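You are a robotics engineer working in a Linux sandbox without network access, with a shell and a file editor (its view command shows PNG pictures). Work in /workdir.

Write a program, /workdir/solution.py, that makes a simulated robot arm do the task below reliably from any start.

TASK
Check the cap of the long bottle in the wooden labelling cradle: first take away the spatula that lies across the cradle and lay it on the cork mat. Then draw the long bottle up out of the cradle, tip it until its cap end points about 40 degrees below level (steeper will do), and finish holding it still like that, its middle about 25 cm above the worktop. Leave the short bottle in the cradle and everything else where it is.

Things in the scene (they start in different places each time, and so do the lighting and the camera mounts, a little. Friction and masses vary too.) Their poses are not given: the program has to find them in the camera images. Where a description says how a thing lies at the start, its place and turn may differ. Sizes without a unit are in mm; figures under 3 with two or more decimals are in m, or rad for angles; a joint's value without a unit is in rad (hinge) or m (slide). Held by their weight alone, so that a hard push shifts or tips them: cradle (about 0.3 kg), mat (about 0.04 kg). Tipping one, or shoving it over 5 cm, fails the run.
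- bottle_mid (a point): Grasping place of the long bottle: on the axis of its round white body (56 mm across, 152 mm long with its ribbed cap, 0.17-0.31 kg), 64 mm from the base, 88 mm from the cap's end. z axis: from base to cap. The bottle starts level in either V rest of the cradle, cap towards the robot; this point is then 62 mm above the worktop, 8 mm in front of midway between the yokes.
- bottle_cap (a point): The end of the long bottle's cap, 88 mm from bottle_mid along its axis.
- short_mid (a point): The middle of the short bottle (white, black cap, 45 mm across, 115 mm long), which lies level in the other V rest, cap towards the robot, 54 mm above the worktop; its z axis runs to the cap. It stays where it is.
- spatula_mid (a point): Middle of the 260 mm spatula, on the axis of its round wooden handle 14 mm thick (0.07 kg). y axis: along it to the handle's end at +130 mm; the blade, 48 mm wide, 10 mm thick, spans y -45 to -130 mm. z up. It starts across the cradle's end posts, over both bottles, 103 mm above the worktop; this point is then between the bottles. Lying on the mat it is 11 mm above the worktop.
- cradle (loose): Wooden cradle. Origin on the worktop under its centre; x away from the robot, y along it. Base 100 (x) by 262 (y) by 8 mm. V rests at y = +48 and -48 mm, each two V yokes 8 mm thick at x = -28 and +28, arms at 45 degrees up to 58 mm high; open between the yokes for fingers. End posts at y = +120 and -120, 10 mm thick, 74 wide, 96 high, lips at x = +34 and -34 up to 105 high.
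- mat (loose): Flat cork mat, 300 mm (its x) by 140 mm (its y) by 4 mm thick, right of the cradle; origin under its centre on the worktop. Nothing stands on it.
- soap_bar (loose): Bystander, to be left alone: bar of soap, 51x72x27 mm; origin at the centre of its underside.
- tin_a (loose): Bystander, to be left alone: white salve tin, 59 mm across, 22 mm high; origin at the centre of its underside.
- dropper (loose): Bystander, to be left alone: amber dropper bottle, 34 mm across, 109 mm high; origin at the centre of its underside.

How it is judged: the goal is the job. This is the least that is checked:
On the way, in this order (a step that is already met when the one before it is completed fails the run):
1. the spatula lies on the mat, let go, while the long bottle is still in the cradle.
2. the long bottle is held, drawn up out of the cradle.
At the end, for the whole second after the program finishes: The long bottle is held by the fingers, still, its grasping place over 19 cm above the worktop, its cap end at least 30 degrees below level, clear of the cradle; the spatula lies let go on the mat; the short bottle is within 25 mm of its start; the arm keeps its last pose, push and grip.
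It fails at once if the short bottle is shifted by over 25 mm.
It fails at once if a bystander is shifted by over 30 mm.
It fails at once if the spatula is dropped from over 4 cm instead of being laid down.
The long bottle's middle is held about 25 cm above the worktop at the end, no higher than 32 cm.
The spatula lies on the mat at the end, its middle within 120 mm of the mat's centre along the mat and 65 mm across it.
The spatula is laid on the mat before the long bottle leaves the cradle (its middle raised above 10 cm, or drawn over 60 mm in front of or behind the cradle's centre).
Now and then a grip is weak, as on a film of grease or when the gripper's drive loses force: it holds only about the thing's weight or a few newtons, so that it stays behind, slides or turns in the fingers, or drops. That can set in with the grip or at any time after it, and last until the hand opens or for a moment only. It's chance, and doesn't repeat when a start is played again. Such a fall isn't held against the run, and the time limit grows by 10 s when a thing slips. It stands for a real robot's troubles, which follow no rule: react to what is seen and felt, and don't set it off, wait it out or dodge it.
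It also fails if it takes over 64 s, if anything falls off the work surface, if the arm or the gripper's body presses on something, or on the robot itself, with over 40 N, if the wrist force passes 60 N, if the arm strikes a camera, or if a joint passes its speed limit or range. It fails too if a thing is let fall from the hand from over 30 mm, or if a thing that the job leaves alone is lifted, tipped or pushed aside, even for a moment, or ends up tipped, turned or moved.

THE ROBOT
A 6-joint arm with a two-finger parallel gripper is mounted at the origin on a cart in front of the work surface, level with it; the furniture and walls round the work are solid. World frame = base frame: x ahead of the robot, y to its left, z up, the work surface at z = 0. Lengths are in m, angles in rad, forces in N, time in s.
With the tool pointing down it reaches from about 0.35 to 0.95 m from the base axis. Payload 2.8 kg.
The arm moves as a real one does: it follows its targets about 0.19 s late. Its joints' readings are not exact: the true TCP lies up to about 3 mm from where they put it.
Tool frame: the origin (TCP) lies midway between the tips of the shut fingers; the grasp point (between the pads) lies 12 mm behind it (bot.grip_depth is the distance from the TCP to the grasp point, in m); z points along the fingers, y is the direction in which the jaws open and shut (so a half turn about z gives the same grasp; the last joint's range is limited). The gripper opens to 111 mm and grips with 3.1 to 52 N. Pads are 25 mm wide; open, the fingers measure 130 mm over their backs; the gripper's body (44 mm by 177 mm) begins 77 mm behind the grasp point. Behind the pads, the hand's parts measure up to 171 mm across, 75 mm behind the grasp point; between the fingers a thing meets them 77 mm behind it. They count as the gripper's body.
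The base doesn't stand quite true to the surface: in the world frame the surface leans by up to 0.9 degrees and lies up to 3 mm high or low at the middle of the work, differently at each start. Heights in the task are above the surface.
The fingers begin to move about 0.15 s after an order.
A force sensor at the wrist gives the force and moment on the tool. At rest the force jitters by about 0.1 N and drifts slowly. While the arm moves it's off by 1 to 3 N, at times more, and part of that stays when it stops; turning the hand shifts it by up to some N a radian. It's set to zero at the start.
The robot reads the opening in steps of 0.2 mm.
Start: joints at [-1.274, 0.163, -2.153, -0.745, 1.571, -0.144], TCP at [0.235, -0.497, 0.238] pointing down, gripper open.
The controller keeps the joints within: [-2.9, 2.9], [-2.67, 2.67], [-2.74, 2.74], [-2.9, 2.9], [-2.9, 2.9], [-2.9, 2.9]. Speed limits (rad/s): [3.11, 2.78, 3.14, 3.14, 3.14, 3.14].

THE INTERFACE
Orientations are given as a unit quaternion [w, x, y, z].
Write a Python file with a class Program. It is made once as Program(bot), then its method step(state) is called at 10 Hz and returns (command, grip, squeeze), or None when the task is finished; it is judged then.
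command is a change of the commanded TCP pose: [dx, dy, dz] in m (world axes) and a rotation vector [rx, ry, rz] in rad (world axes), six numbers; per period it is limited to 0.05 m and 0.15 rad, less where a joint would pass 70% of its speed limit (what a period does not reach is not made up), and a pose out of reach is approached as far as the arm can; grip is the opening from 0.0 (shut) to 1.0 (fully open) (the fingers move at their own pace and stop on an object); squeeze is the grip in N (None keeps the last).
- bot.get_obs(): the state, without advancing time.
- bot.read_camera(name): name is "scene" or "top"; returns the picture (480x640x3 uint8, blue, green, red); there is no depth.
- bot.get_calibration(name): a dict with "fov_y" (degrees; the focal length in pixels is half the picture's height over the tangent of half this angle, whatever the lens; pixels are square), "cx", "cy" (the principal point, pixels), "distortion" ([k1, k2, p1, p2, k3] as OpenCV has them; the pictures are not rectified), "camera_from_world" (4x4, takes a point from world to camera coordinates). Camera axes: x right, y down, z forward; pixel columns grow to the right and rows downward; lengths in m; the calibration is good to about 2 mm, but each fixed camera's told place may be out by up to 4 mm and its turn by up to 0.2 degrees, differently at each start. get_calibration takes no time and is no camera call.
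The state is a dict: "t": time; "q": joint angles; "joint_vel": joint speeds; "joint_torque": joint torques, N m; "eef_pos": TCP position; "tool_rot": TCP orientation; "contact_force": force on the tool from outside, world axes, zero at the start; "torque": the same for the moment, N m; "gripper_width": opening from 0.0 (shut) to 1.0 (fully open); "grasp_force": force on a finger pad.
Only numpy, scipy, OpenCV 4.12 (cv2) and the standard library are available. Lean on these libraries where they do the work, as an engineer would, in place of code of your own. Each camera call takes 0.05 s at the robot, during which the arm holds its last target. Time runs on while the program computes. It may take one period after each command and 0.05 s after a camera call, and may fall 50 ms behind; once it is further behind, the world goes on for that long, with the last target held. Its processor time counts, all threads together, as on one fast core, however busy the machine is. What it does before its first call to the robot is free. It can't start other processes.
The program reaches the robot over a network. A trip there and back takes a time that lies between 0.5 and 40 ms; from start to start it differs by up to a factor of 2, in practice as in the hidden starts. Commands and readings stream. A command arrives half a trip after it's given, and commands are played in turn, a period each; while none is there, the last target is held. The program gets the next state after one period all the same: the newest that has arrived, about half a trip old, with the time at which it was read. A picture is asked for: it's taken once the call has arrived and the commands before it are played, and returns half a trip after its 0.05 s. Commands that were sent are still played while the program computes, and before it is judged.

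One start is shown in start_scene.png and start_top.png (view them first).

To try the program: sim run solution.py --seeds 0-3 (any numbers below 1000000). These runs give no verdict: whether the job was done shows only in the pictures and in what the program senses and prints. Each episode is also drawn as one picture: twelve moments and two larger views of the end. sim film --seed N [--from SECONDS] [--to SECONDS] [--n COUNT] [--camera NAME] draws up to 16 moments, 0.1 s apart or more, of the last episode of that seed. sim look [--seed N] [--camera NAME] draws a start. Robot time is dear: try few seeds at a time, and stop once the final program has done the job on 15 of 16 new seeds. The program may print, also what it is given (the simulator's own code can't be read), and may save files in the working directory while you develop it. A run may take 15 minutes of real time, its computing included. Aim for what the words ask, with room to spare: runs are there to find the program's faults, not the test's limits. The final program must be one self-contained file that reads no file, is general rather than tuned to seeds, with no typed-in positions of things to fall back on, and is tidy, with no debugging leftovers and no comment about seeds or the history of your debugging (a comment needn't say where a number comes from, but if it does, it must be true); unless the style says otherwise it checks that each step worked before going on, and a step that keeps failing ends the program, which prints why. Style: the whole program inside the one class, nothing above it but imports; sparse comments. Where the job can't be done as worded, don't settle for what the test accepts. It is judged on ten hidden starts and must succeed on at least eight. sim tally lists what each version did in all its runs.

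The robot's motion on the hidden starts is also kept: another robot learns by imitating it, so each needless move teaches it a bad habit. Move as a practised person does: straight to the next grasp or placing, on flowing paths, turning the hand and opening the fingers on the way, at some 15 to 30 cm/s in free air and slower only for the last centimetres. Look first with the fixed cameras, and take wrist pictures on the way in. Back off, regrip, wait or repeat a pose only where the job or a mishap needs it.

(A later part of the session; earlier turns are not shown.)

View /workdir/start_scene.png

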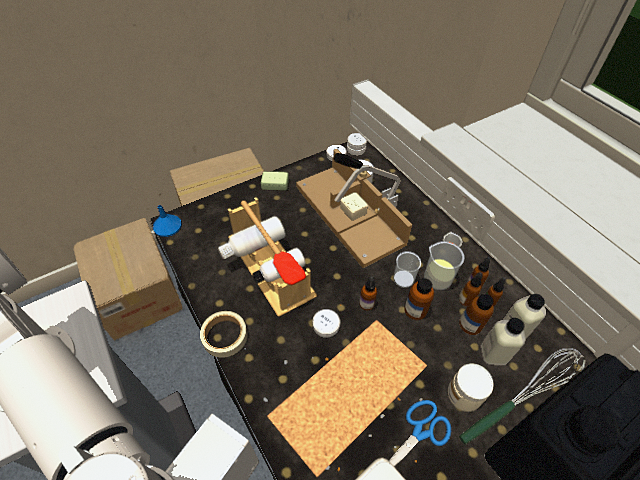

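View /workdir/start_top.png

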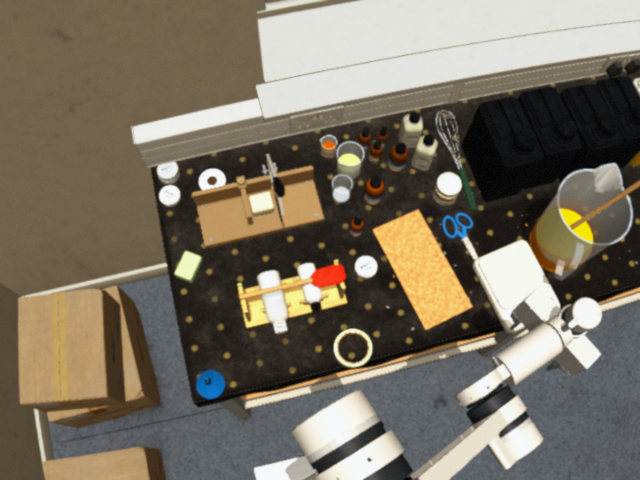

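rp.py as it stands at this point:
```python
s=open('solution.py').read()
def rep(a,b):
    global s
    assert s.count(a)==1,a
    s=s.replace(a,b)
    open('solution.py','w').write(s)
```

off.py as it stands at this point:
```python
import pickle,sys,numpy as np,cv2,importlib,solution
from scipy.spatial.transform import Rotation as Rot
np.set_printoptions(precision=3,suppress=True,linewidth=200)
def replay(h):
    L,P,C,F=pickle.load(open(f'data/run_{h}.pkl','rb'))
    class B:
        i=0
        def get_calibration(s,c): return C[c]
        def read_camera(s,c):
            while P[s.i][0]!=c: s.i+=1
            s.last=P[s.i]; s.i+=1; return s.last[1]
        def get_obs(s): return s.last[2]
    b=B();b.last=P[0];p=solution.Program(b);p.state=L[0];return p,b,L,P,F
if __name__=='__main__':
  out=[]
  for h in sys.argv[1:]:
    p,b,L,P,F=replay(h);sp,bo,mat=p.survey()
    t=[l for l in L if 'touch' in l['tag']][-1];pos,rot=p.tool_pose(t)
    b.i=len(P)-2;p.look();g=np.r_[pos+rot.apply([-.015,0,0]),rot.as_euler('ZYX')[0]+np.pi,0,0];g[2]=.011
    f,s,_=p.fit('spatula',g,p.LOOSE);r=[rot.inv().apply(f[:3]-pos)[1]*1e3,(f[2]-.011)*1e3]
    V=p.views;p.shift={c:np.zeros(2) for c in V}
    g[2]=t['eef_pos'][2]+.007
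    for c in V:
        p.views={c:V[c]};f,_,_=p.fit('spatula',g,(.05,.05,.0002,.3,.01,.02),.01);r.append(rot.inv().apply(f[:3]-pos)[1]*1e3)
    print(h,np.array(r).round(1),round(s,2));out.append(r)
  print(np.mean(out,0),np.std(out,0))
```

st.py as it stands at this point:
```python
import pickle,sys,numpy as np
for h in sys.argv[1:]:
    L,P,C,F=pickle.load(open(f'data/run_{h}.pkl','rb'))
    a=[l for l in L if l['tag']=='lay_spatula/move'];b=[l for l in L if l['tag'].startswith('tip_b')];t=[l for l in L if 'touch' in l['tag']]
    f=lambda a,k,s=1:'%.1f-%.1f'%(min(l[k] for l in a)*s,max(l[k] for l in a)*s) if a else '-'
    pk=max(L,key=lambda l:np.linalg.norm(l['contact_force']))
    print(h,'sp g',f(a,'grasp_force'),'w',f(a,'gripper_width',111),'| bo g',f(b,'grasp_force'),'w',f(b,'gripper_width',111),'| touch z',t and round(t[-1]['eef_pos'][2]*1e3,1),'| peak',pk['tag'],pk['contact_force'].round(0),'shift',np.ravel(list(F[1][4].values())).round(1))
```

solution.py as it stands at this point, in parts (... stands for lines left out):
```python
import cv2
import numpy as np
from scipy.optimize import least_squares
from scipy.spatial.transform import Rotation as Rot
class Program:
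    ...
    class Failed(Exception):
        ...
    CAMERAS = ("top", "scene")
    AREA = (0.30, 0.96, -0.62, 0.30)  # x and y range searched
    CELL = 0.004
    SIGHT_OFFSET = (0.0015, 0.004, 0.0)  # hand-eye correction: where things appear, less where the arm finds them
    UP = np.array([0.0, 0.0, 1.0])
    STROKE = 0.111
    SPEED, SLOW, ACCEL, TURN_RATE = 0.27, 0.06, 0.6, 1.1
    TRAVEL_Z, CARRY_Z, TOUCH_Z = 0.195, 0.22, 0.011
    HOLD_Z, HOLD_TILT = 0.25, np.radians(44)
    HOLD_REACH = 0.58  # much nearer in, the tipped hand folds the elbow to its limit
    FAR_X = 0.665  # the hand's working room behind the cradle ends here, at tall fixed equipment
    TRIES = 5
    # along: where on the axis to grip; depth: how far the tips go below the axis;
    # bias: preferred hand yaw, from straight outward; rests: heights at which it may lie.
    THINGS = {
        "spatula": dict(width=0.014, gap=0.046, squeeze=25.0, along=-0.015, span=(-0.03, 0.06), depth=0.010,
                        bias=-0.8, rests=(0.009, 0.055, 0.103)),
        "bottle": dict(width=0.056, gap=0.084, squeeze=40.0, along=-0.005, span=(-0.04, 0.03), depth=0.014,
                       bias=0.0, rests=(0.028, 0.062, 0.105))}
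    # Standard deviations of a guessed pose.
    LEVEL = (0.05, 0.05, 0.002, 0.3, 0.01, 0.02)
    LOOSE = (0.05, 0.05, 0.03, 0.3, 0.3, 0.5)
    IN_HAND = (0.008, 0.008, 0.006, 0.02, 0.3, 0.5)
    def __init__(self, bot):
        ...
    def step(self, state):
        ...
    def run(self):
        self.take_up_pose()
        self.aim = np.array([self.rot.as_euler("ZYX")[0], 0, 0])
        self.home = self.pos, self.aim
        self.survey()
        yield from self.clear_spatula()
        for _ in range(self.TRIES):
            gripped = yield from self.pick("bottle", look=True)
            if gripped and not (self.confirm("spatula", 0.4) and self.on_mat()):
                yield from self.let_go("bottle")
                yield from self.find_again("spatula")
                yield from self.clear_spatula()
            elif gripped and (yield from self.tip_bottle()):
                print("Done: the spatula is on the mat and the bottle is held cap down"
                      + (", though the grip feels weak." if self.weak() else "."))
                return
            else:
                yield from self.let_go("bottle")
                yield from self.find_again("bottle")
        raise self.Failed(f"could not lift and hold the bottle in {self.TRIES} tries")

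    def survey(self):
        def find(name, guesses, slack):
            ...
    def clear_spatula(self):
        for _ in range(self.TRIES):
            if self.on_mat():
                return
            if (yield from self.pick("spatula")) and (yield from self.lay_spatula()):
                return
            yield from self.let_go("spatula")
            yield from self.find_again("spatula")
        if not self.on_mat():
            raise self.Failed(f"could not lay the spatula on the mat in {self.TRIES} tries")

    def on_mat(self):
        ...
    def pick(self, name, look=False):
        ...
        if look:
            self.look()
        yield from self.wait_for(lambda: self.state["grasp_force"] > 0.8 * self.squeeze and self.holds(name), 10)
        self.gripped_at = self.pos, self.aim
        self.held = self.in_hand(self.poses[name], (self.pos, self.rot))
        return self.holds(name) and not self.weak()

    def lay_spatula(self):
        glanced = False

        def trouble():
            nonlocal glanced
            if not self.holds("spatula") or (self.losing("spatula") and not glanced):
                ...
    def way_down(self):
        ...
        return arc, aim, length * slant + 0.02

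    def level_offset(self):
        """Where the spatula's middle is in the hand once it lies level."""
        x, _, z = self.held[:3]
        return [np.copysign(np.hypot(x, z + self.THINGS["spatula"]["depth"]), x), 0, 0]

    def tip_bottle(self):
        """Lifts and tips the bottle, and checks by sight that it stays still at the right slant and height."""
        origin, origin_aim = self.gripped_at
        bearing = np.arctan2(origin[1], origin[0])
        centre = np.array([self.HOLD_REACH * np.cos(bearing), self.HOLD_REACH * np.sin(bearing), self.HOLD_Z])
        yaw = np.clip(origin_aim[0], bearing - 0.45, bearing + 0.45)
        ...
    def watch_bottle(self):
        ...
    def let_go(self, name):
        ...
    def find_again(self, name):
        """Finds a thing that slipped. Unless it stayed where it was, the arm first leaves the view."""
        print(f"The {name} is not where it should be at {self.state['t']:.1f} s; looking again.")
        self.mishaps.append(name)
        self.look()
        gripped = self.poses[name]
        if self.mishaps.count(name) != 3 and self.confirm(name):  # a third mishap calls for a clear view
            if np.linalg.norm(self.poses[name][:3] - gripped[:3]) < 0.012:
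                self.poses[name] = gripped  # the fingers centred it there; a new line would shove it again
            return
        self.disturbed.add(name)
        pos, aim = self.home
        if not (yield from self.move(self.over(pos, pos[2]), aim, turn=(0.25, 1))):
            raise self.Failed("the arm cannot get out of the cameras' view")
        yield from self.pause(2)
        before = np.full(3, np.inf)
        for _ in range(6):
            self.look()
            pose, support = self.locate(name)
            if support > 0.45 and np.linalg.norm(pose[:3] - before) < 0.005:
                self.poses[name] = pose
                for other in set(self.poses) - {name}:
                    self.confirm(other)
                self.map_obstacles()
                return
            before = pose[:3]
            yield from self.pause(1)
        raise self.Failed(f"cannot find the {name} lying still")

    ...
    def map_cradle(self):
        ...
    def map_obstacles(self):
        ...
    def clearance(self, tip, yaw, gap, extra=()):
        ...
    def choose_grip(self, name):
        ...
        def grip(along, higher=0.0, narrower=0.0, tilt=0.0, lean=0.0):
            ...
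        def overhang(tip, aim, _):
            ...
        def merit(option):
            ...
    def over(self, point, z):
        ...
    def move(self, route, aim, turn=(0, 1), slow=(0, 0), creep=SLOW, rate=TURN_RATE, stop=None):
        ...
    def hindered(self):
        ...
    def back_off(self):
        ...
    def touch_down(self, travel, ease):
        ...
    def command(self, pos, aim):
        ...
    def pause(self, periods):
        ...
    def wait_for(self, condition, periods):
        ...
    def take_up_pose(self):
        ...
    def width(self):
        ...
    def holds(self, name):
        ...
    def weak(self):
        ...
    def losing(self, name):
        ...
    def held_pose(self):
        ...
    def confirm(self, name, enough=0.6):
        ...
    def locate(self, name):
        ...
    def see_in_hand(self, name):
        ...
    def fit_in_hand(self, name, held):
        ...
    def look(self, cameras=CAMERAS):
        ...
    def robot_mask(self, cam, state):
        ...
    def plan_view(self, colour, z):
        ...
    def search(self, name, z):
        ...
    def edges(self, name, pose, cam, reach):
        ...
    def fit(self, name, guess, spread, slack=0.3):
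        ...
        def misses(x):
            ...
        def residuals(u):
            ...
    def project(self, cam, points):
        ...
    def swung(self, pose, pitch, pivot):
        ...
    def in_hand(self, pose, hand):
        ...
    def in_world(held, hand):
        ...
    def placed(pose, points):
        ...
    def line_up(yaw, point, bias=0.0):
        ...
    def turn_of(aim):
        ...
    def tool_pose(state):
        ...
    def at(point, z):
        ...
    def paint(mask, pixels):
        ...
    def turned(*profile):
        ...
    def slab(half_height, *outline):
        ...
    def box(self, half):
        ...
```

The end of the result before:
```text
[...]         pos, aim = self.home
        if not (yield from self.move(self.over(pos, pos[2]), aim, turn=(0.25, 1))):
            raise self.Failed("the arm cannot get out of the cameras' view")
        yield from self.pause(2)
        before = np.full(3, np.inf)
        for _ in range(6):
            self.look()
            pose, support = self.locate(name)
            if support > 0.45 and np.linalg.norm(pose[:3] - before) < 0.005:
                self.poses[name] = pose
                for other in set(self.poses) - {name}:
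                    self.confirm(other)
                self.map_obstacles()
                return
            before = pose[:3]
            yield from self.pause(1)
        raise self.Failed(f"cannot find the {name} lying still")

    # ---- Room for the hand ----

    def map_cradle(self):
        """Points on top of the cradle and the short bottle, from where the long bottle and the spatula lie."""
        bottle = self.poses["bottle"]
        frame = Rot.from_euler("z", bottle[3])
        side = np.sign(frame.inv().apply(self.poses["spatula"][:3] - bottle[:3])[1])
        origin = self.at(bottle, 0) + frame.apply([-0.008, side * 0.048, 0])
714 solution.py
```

```bash
cd /workdir; python3 - <<'E'
from rp import rep
rep('self.confirm("spatula", 0.4)','self.confirm("spatula", 0.35)')
rep('''f"The {name} is not where it should be at {self.state['t']:.1f} s; looking again."''','''f"Mishap with the {name} at {self.state['t']:.1f} s; looking for it again."''')
rep('''    # along: where on the axis to grip; depth: how far the tips go below the axis;
''','''    # along, span: where on the axis to grip, usually and at most; depth: how far the tips go past the axis;
''')
E
md5sum solution.py; sim run solution.py --seeds 100-107 | tee r1.txt | grep -v -e drawn -e printed:
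```

```text
61942395c35d4cba78ef83e678c3f494  solution.py
seed 100: ran (17.02 s, 0.37 s of it while the program computed)
  peaks (forces smoothed over 0.04 s; joint_speed as a share of its limit): {'wrist_N': 15.17, 'joint_speed': 0.44}
    Done: the spatula is on the mat and the bottle is held cap down.
seed 101: ran (16.91 s, 0.36 s of it while the program computed)
  peaks (forces smoothed over 0.04 s; joint_speed as a share of its limit): {'wrist_N': 15.66, 'joint_speed': 0.44}
    Done: the spatula is on the mat and the bottle is held cap down.
seed 102: ran (17.12 s, 0.36 s of it while the program computed)
  peaks (forces smoothed over 0.04 s; joint_speed as a share of its limit): {'wrist_N': 14.52, 'joint_speed': 0.43}
    Done: the spatula is on the mat and the bottle is held cap down.
seed 103: ran (17.0 s, 0.31 s of it while the program computed)
  peaks (forces smoothed over 0.04 s; joint_speed as a share of its limit): {'wrist_N': 14.79, 'joint_speed': 0.45}
    Done: the spatula is on the mat and the bottle is held cap down.
seed 104: ran (17.88 s, 0.33 s of it while the program computed)
  peaks (forces smoothed over 0.04 s; joint_speed as a share of its limit): {'wrist_N': 10.73, 'joint_speed': 0.45}
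    Done: the spatula is on the mat and the bottle is held cap down.
seed 105: ran (16.94 s, 0.32 s of it while the program computed)
  peaks (forces smoothed over 0.04 s; joint_speed as a share of its limit): {'wrist_N': 20.53, 'joint_speed': 0.46}
    Done: the spatula is on the mat and the bottle is held cap down.
seed 106: ran (16.21 s, 0.32 s of it while the program computed)
  peaks (forces smoothed over 0.04 s; joint_speed as a share of its limit): {'wrist_N': 17.85, 'joint_speed': 0.42}
    Done: the spatula is on the mat and the bottle is held cap down.
seed 107: ran (16.75 s, 0.36 s of it while the program computed)
  peaks (forces smoothed over 0.04 s; joint_speed as a share of its limit): {'wrist_N': 16.4, 'joint_speed': 0.45}
    Done: the spatula is on the mat and the bottle is held cap down.
8 run
```

```bash
cd /workdir; sim run solution.py --seeds 108-115 | tee r2.txt | grep -v -e drawn -e printed:; cat > mont.py <<'E'
import cv2,numpy as np,re,sys
fs=re.findall(r'picture: (\S+)',open(sys.argv[1]).read());T=[]
for f in fs:
    im=cv2.imread(f);a=cv2.resize(im[:225,:300],(600,450),interpolation=2)[110:430,130:460];b=im[675:,600:][110:430,130:460]
    t=np.hstack([a,b]);cv2.putText(t,f.split('_')[-1][:-4],(5,20),0,.7,(0,255,255),2);T.append(t)
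while len(T)%3:T.append(T[0]*0)
cv2.imwrite(sys.argv[2],np.vstack([np.hstack(T[i:i+3]) for i in range(0,len(T),3)]))
E
python3 mont.py r1.txt pics/m1.png; python3 mont.py r2.txt pics/m2.png
```

View /workdir/pics/m1.png

View /workdir/pics/m2.png

```text
seed 108: ran (17.07 s, 0.29 s of it while the program computed)
  peaks (forces smoothed over 0.04 s; joint_speed as a share of its limit): {'wrist_N': 8.72, 'joint_speed': 0.43}
    Done: the spatula is on the mat and the bottle is held cap down.
seed 109: ran (16.23 s, 0.34 s of it while the program computed)
  peaks (forces smoothed over 0.04 s; joint_speed as a share of its limit): {'wrist_N': 10.16, 'joint_speed': 0.45}
    Done: the spatula is on the mat and the bottle is held cap down.
seed 110: ran (16.59 s, 0.38 s of it while the program computed)
  peaks (forces smoothed over 0.04 s; joint_speed as a share of its limit): {'wrist_N': 19.25, 'joint_speed': 0.44}
    Done: the spatula is on the mat and the bottle is held cap down.
seed 111: ran (16.69 s, 0.33 s of it while the program computed)
  peaks (forces smoothed over 0.04 s; joint_speed as a share of its limit): {'wrist_N': 19.12, 'joint_speed': 0.44}
    Done: the spatula is on the mat and the bottle is held cap down.
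seed 112: ran (17.83 s, 0.33 s of it while the program computed)
  peaks (forces smoothed over 0.04 s; joint_speed as a share of its limit): {'wrist_N': 24.45, 'joint_speed': 0.44}
    Done: the spatula is on the mat and the bottle is held cap down.
seed 113: ran (15.87 s, 0.3 s of it while the program computed)
  peaks (forces smoothed over 0.04 s; joint_speed as a share of its limit): {'wrist_N': 19.15, 'joint_speed': 0.43}
    Done: the spatula is on the mat and the bottle is held cap down.
seed 114: ran (15.76 s, 0.36 s of it while the program computed)
  peaks (forces smoothed over 0.04 s; joint_speed as a share of its limit): {'wrist_N': 14.43, 'joint_speed': 0.42}
    Done: the spatula is on the mat and the bottle is held cap down.
seed 115: ran (17.12 s, 0.38 s of it while the program computed)
  peaks (forces smoothed over 0.04 s; joint_speed as a share of its limit): {'wrist_N': 19.56, 'joint_speed': 0.44}
    Done: the spatula is on the mat and the bottle is held cap down.
8 run
```

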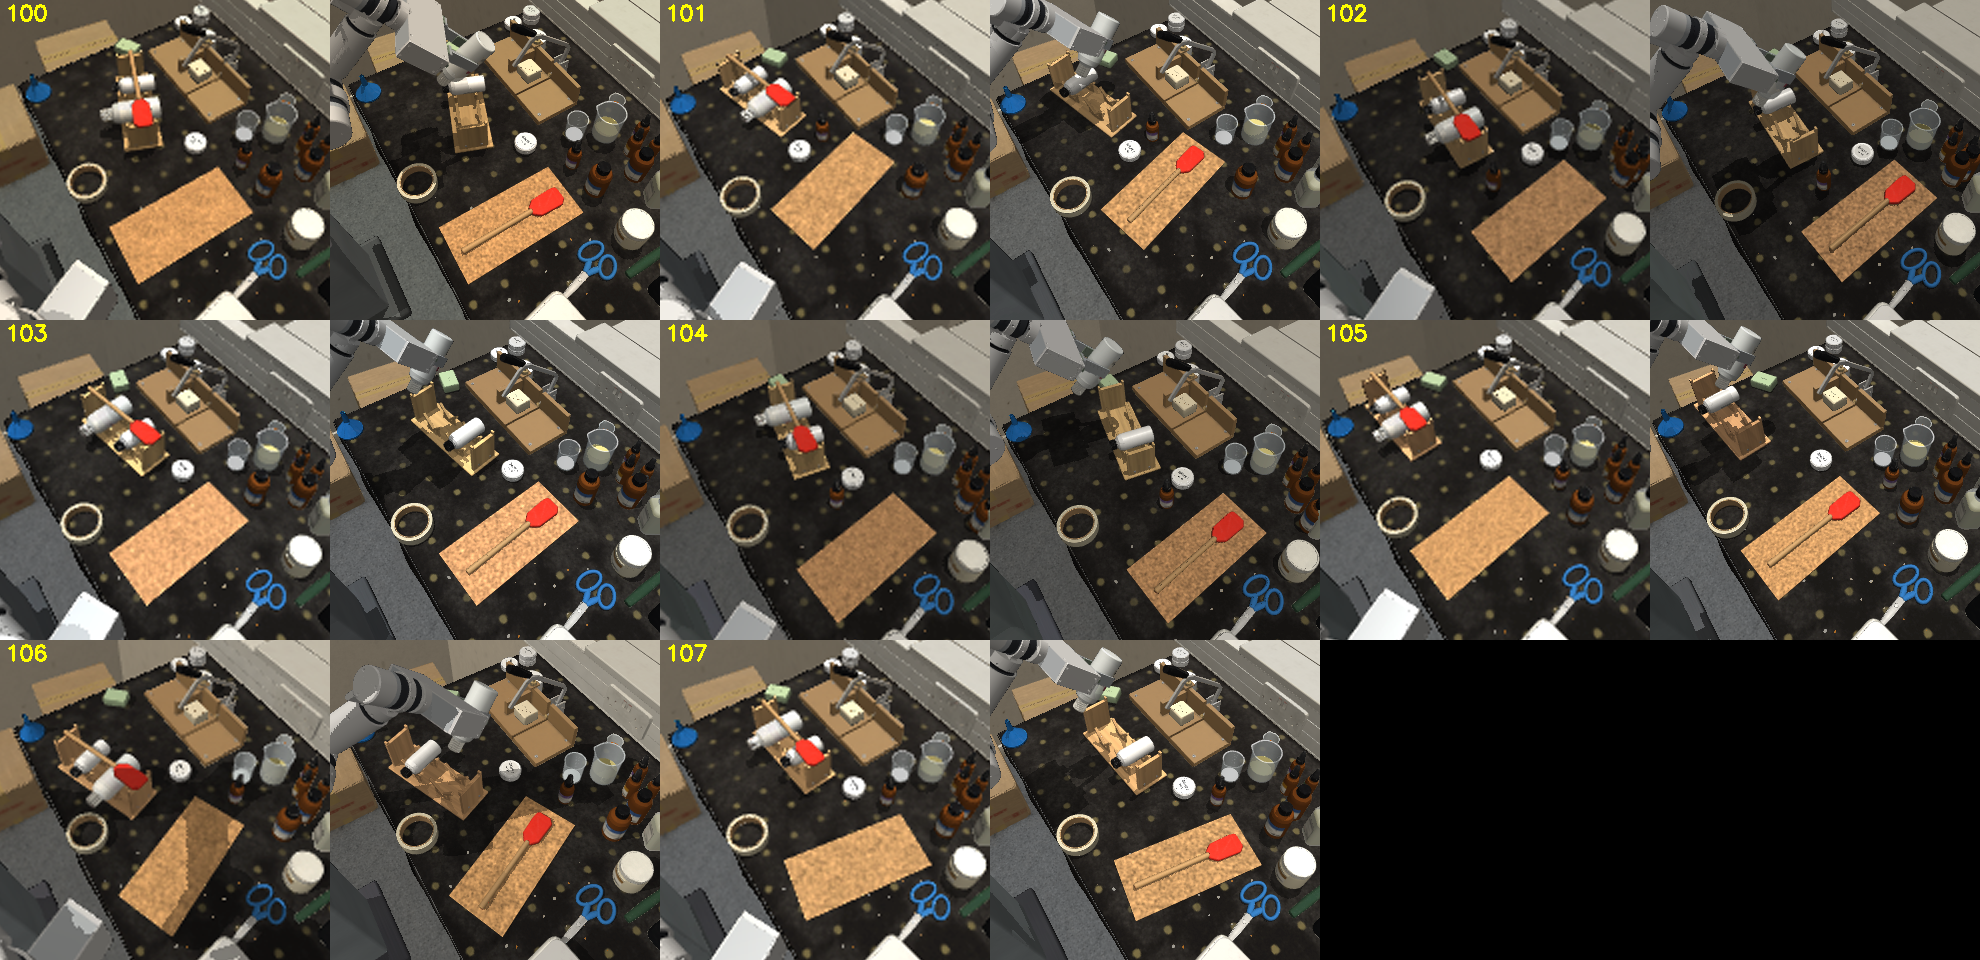

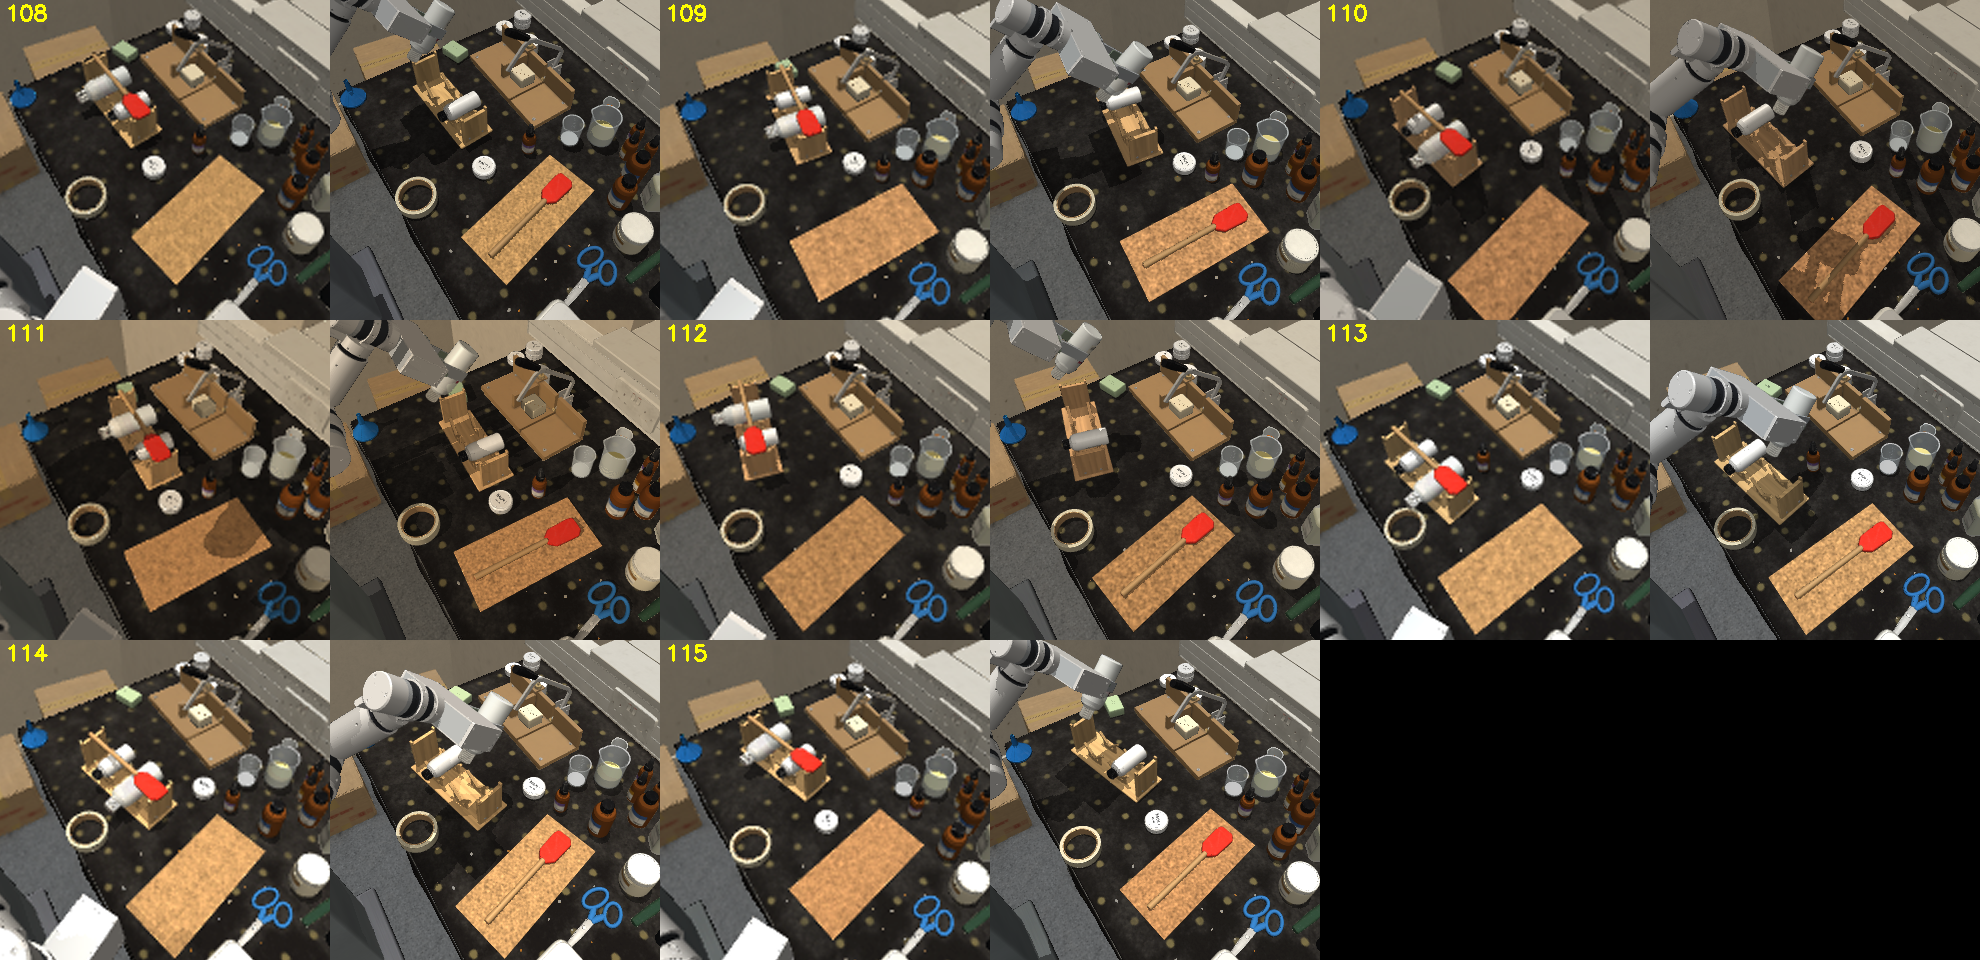

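```bash
cd /workdir; cat > smoke.py <<'E'
# offline: drive the final program against an ideal arm and recorded pictures, with scripted grip losses
from off import *
import warnings; warnings.simplefilter('error')
def run(h,clear,script):
    _,_,L,P,F=replay(h);C=pickle.load(open(f'data/run_{h}.pkl','rb'))[2]
    class B:
        k=0
        def get_calibration(s,c): return C[c]
        def get_obs(s): return st
        def read_camera(s,c): return P[s.k+(c=='scene')][1]
    st=dict(L[0]);b=B();p=solution.Program(b);w=.111;mem={};tags=[]
    p.fit_in_hand=lambda n,hd:script(p,'see',n,hd,mem) or (hd,.9)
    conf=p.confirm;p.confirm=lambda n,e=.6:True if e<.5 else (conf(n,e) and not mem.get('gone'))
    for i in range(900):
        out=p.step(st)
        if out is None: break
        assert np.all(np.isfinite(out[0])) and np.linalg.norm(out[0][:3])<.05 and np.linalg.norm(out[0][3:])<.15,out
        g=p.job;tag=[]
        while g is not None: tag.append(g.gi_code.co_name); g=g.gi_yieldfrom
        name='spatula' if 'clear_spatula' in tag else 'bottle'
        w=p.gap if p.gap else p.THINGS[name]['width']-.001
        st=dict(st,t=i*.1,eef_pos=p.pos.copy(),tool_rot=p.rot.as_quat(scalar_first=True,canonical=False),gripper_width=w/.111,grasp_force=0 if p.gap else p.squeeze,contact_force=np.array([0,0,5.*(p.pos[2]<.004)]))
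        script(p,tag,st,(b,clear),mem)
    print('  ->',i*.1,'s')
def drop(fn,z):
    def f(p,tag,st,x,mem):
        if tag=='see': return
        if fn in tag and p.pos[2]>z and 'n' not in mem: mem['n']=mem['gone']=1;x[0].k=x[1]
        if mem.get('gone'):
            st['gripper_width']=p.gap/.111
            if p.disturbed: mem['gone']=0
    return f
def weak(p,tag,st,x,mem):
    if tag=='see': return
    if 'tip_bottle' in tag: mem.setdefault('w',1)
    if p.gap and 'w' in mem: mem['w']=0
    if mem.get('w'): st['grasp_force']=5
def shift(d,n):
    def f(p,tag,name,hd,mem):
        if tag=='see' and name=='bottle':
            mem['c']=mem.get('c',0)+1
            if mem['c']<=n: return hd+d,.9
    return f
def turned(p,tag,name,hd,mem):
    if tag=='see' and name=='spatula': h=hd.copy();h[4]=.8;return h,.9
for n,s,k in(('bottle drop',drop('tip_bottle',.2),7),('spatula drop',drop('lay_spatula',.2),0),('weak',weak,0),('shallow',shift(np.r_[0,0,0,0,.2,0],1),0),('creep',shift(np.r_[-.005,0,0,0,0,0],4),0),('turned',turned,0)):
    print(n);run('9e06d1',k,s)
E
OMP_NUM_THREADS=1 python3 smoke.py; md5sum solution.py; sim tally | tail -25
```

```text
bottle drop
Mishap with the bottle at 12.7 s; looking for it again.
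Done: the spatula is on the mat and the bottle is held cap down.
  -> 23.8 s
spatula drop
Mishap with the spatula at 4.4 s; looking for it again.
Done: the spatula is on the mat and the bottle is held cap down.
  -> 22.6 s
weak
Mishap with the bottle at 12.9 s; looking for it again.
Done: the spatula is on the mat and the bottle is held cap down.
  -> 16.1 s
shallow
The bottle has shifted in the fingers.
Done: the spatula is on the mat and the bottle is held cap down.
  -> 14.8 s
creep
The bottle is creeping in the fingers.
Mishap with the bottle at 18.8 s; looking for it again.
Done: the spatula is on the mat and the bottle is held cap down.
  -> 22.0 s
turned
The spatula has turned in the fingers.
Done: the spatula is on the mat and the bottle is held cap down.
  -> 16.2 s
61942395c35d4cba78ef83e678c3f494  solution.py
versions 1-2: 37 runs
version 3, dev.py: 8 runs, on seeds 0-7; peak wrist force 68 N, highest fall 1 mm, largest shift of a thing to be left alone 64 mm
version 4, dev.py: 3 runs, on seeds 0,5,7; peak wrist force 16 N, highest fall 1 mm, largest shift of a thing to be left alone 6 mm
version 5, dev.py: 10 runs, on seeds 12-21; peak wrist force 22 N, highest fall 1 mm, largest shift of a thing to be left alone 9 mm
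version 6, dev.py: 4 runs, on seeds 22-25; peak wrist force 28 N, highest fall 1 mm, largest shift of a thing to be left alone 28 mm
version 7, dev.py: 4 runs, on seeds 0-3; peak wrist force 50 N, highest fall 340 mm, largest shift of a thing to be left alone 17 mm
version 8, dev.py: 4 runs, on seeds 2,4-6; peak wrist force 45 N, highest fall 164 mm, largest shift of a thing to be left alone 11 mm
version 9, dev.py: 4 runs, on seeds 2,4,6-7; peak wrist force 26 N, highest fall 129 mm, largest shift of a thing to be left alone 20 mm
version 10, dev.py: 1 runs, on seeds 4; peak wrist force 23 N, highest fall 0 mm, largest shift of a thing to be left alone 9 mm
version 11, dev.py: 4 runs, on seeds 26-29; peak wrist force 18 N, highest fall 1 mm, largest shift of a thing to be left alone 10 mm
version 12, dev.py: 7 runs, on seeds 23-24,28,30-32; peak wrist force 77 N, highest fall 1 mm, largest shift of a thing to be left alone 5 mm
version 13, dev.py: 4 runs, on seeds 24,31,40,44; peak wrist force 22 N, highest fall 3 mm, largest shift of a thing to be left alone 4 mm
version 14, solution.py as it stands: 16 runs, on seeds 100-115; peak wrist force 24 N, highest fall 3 mm, largest shift of a thing to be left alone 5 mm
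Exception ignored in: <_io.FileIO name='data/run_9e06d1.pkl' mode='rb' closefd=True>
Traceback (most recent call last):
  File "/workdir/off.py", line 5, in replay
    L,P,C,F=pickle.load(open(f'data/run_{h}.pkl','rb'))
ResourceWarning: unclosed file <_io.BufferedReader name='data/run_9e06d1.pkl'>
Exception ignored in: <_io.FileIO name='data/run_9e06d1.pkl' mode='rb' closefd=True>
Traceback (most recent call last):
  File "/workdir/smoke.py", line 5, in run
    _,_,L,P,F=replay(h);C=pickle.load(open(f'data/run_{h}.pkl','rb'))[2]
ResourceWarning: unclosed file <_io.BufferedReader name='data/run_9e06d1.pkl'>
Exception ignored in: <_io.FileIO name='data/run_9e06d1.pkl' mode='rb' closefd=True>
Traceback (most recent call last):
  File "/workdir/off.py", line 5, in replay
    L,P,C,F=pickle.load(open(f'data/run_{h}.pkl','rb'))
ResourceWarning: unclosed file <_io.BufferedReader name='data/run_9e06d1.pkl'>
Exception ignored in: <_io.FileIO name='data/run_9e06d1.pkl' mode='rb' closefd=True>
Traceback (most recent call last):
  File "/workdir/smoke.py", line 5, in run
    _,_,L,P,F=replay(h);C=pickle.load(open(f'data/run_{h}.pkl','rb'))[2]
ResourceWarning: unclosed file <_io.BufferedReader name='data/run_9e06d1.pkl'>
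Exception ignored in: <_io.FileIO name='data/run_9e06d1.pkl' mode='rb' closefd=True>
Traceback (most recent call last):
  File "/workdir/off.py", line 5, in replay
    L,P,C,F=pickle.load(open(f'data/run_{h}.pkl','rb'))
ResourceWarning: unclosed file <_io.BufferedReader name='data/run_9e06d1.pkl'>
Exception ignored in: <_io.FileIO name='data/run_9e06d1.pkl' mode='rb' closefd=True>
Traceback (most recent call last):
  File "/workdir/smoke.py", line 5, in run
    _,_,L,P,F=replay(h);C=pickle.load(open(f'data/run_{h}.pkl','rb'))[2]
ResourceWarning: unclosed file <_io.BufferedReader name='data/run_9e06d1.pkl'>
Exception ignored in: <_io.FileIO name='data/run_9e06d1.pkl' mode='rb' closefd=True>
Traceback (most recent call last):
  File "/workdir/off.py", line 5, in replay
    L,P,C,F=pickle.load(open(f'data/run_{h}.pkl','rb'))
ResourceWarning: unclosed file <_io.BufferedReader name='data/run_9e06d1.pkl'>
Exception ignored in: <_io.FileIO name='data/run_9e06d1.pkl' mode='rb' closefd=True>
Traceback (most recent call last):
  File "/workdir/smoke.py", line 5, in run
    _,_,L,P,F=replay(h);C=pickle.load(open(f'data/run_{h}.pkl','rb'))[2]
ResourceWarning: unclosed file <_io.BufferedReader name='data/run_9e06d1.pkl'>
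Exception ignored in: <_io.FileIO name='data/run_9e06d1.pkl' mode='rb' closefd=True>
Traceback (most recent call last):
  File "/workdir/off.py", line 5, in replay
    L,P,C,F=pickle.load(open(f'data/run_{h}.pkl','rb'))
ResourceWarning: unclosed file <_io.BufferedReader name='data/run_9e06d1.pkl'>
Exception ignored in: <_io.FileIO name='data/run_9e06d1.pkl' mode='rb' closefd=True>
Traceback (most recent call last):
  File "/workdir/smoke.py", line 5, in run
    _,_,L,P,F=replay(h);C=pickle.load(open(f'data/run_{h}.pkl','rb'))[2]
ResourceWarning: unclosed file <_io.BufferedReader name='data/run_9e06d1.pkl'>
Exception ignored in: <_io.FileIO name='data/run_9e06d1.pkl' mode='rb' closefd=True>
Traceback (most recent call last):
  File "/workdir/off.py", line 5, in replay
    L,P,C,F=pickle.load(open(f'data/run_{h}.pkl','rb'))
ResourceWarning: unclosed file <_io.BufferedReader name='data/run_9e06d1.pkl'>
Exception ignored in: <_io.FileIO name='data/run_9e06d1.pkl' mode='rb' closefd=True>
Traceback (most recent call last):
  File "/workdir/smoke.py", line 5, in run
    _,_,L,P,F=replay(h);C=pickle.load(open(f'data/run_{h}.pkl','rb'))[2]
ResourceWarning: unclosed file <_io.BufferedReader name='data/run_9e06d1.pkl'>
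```

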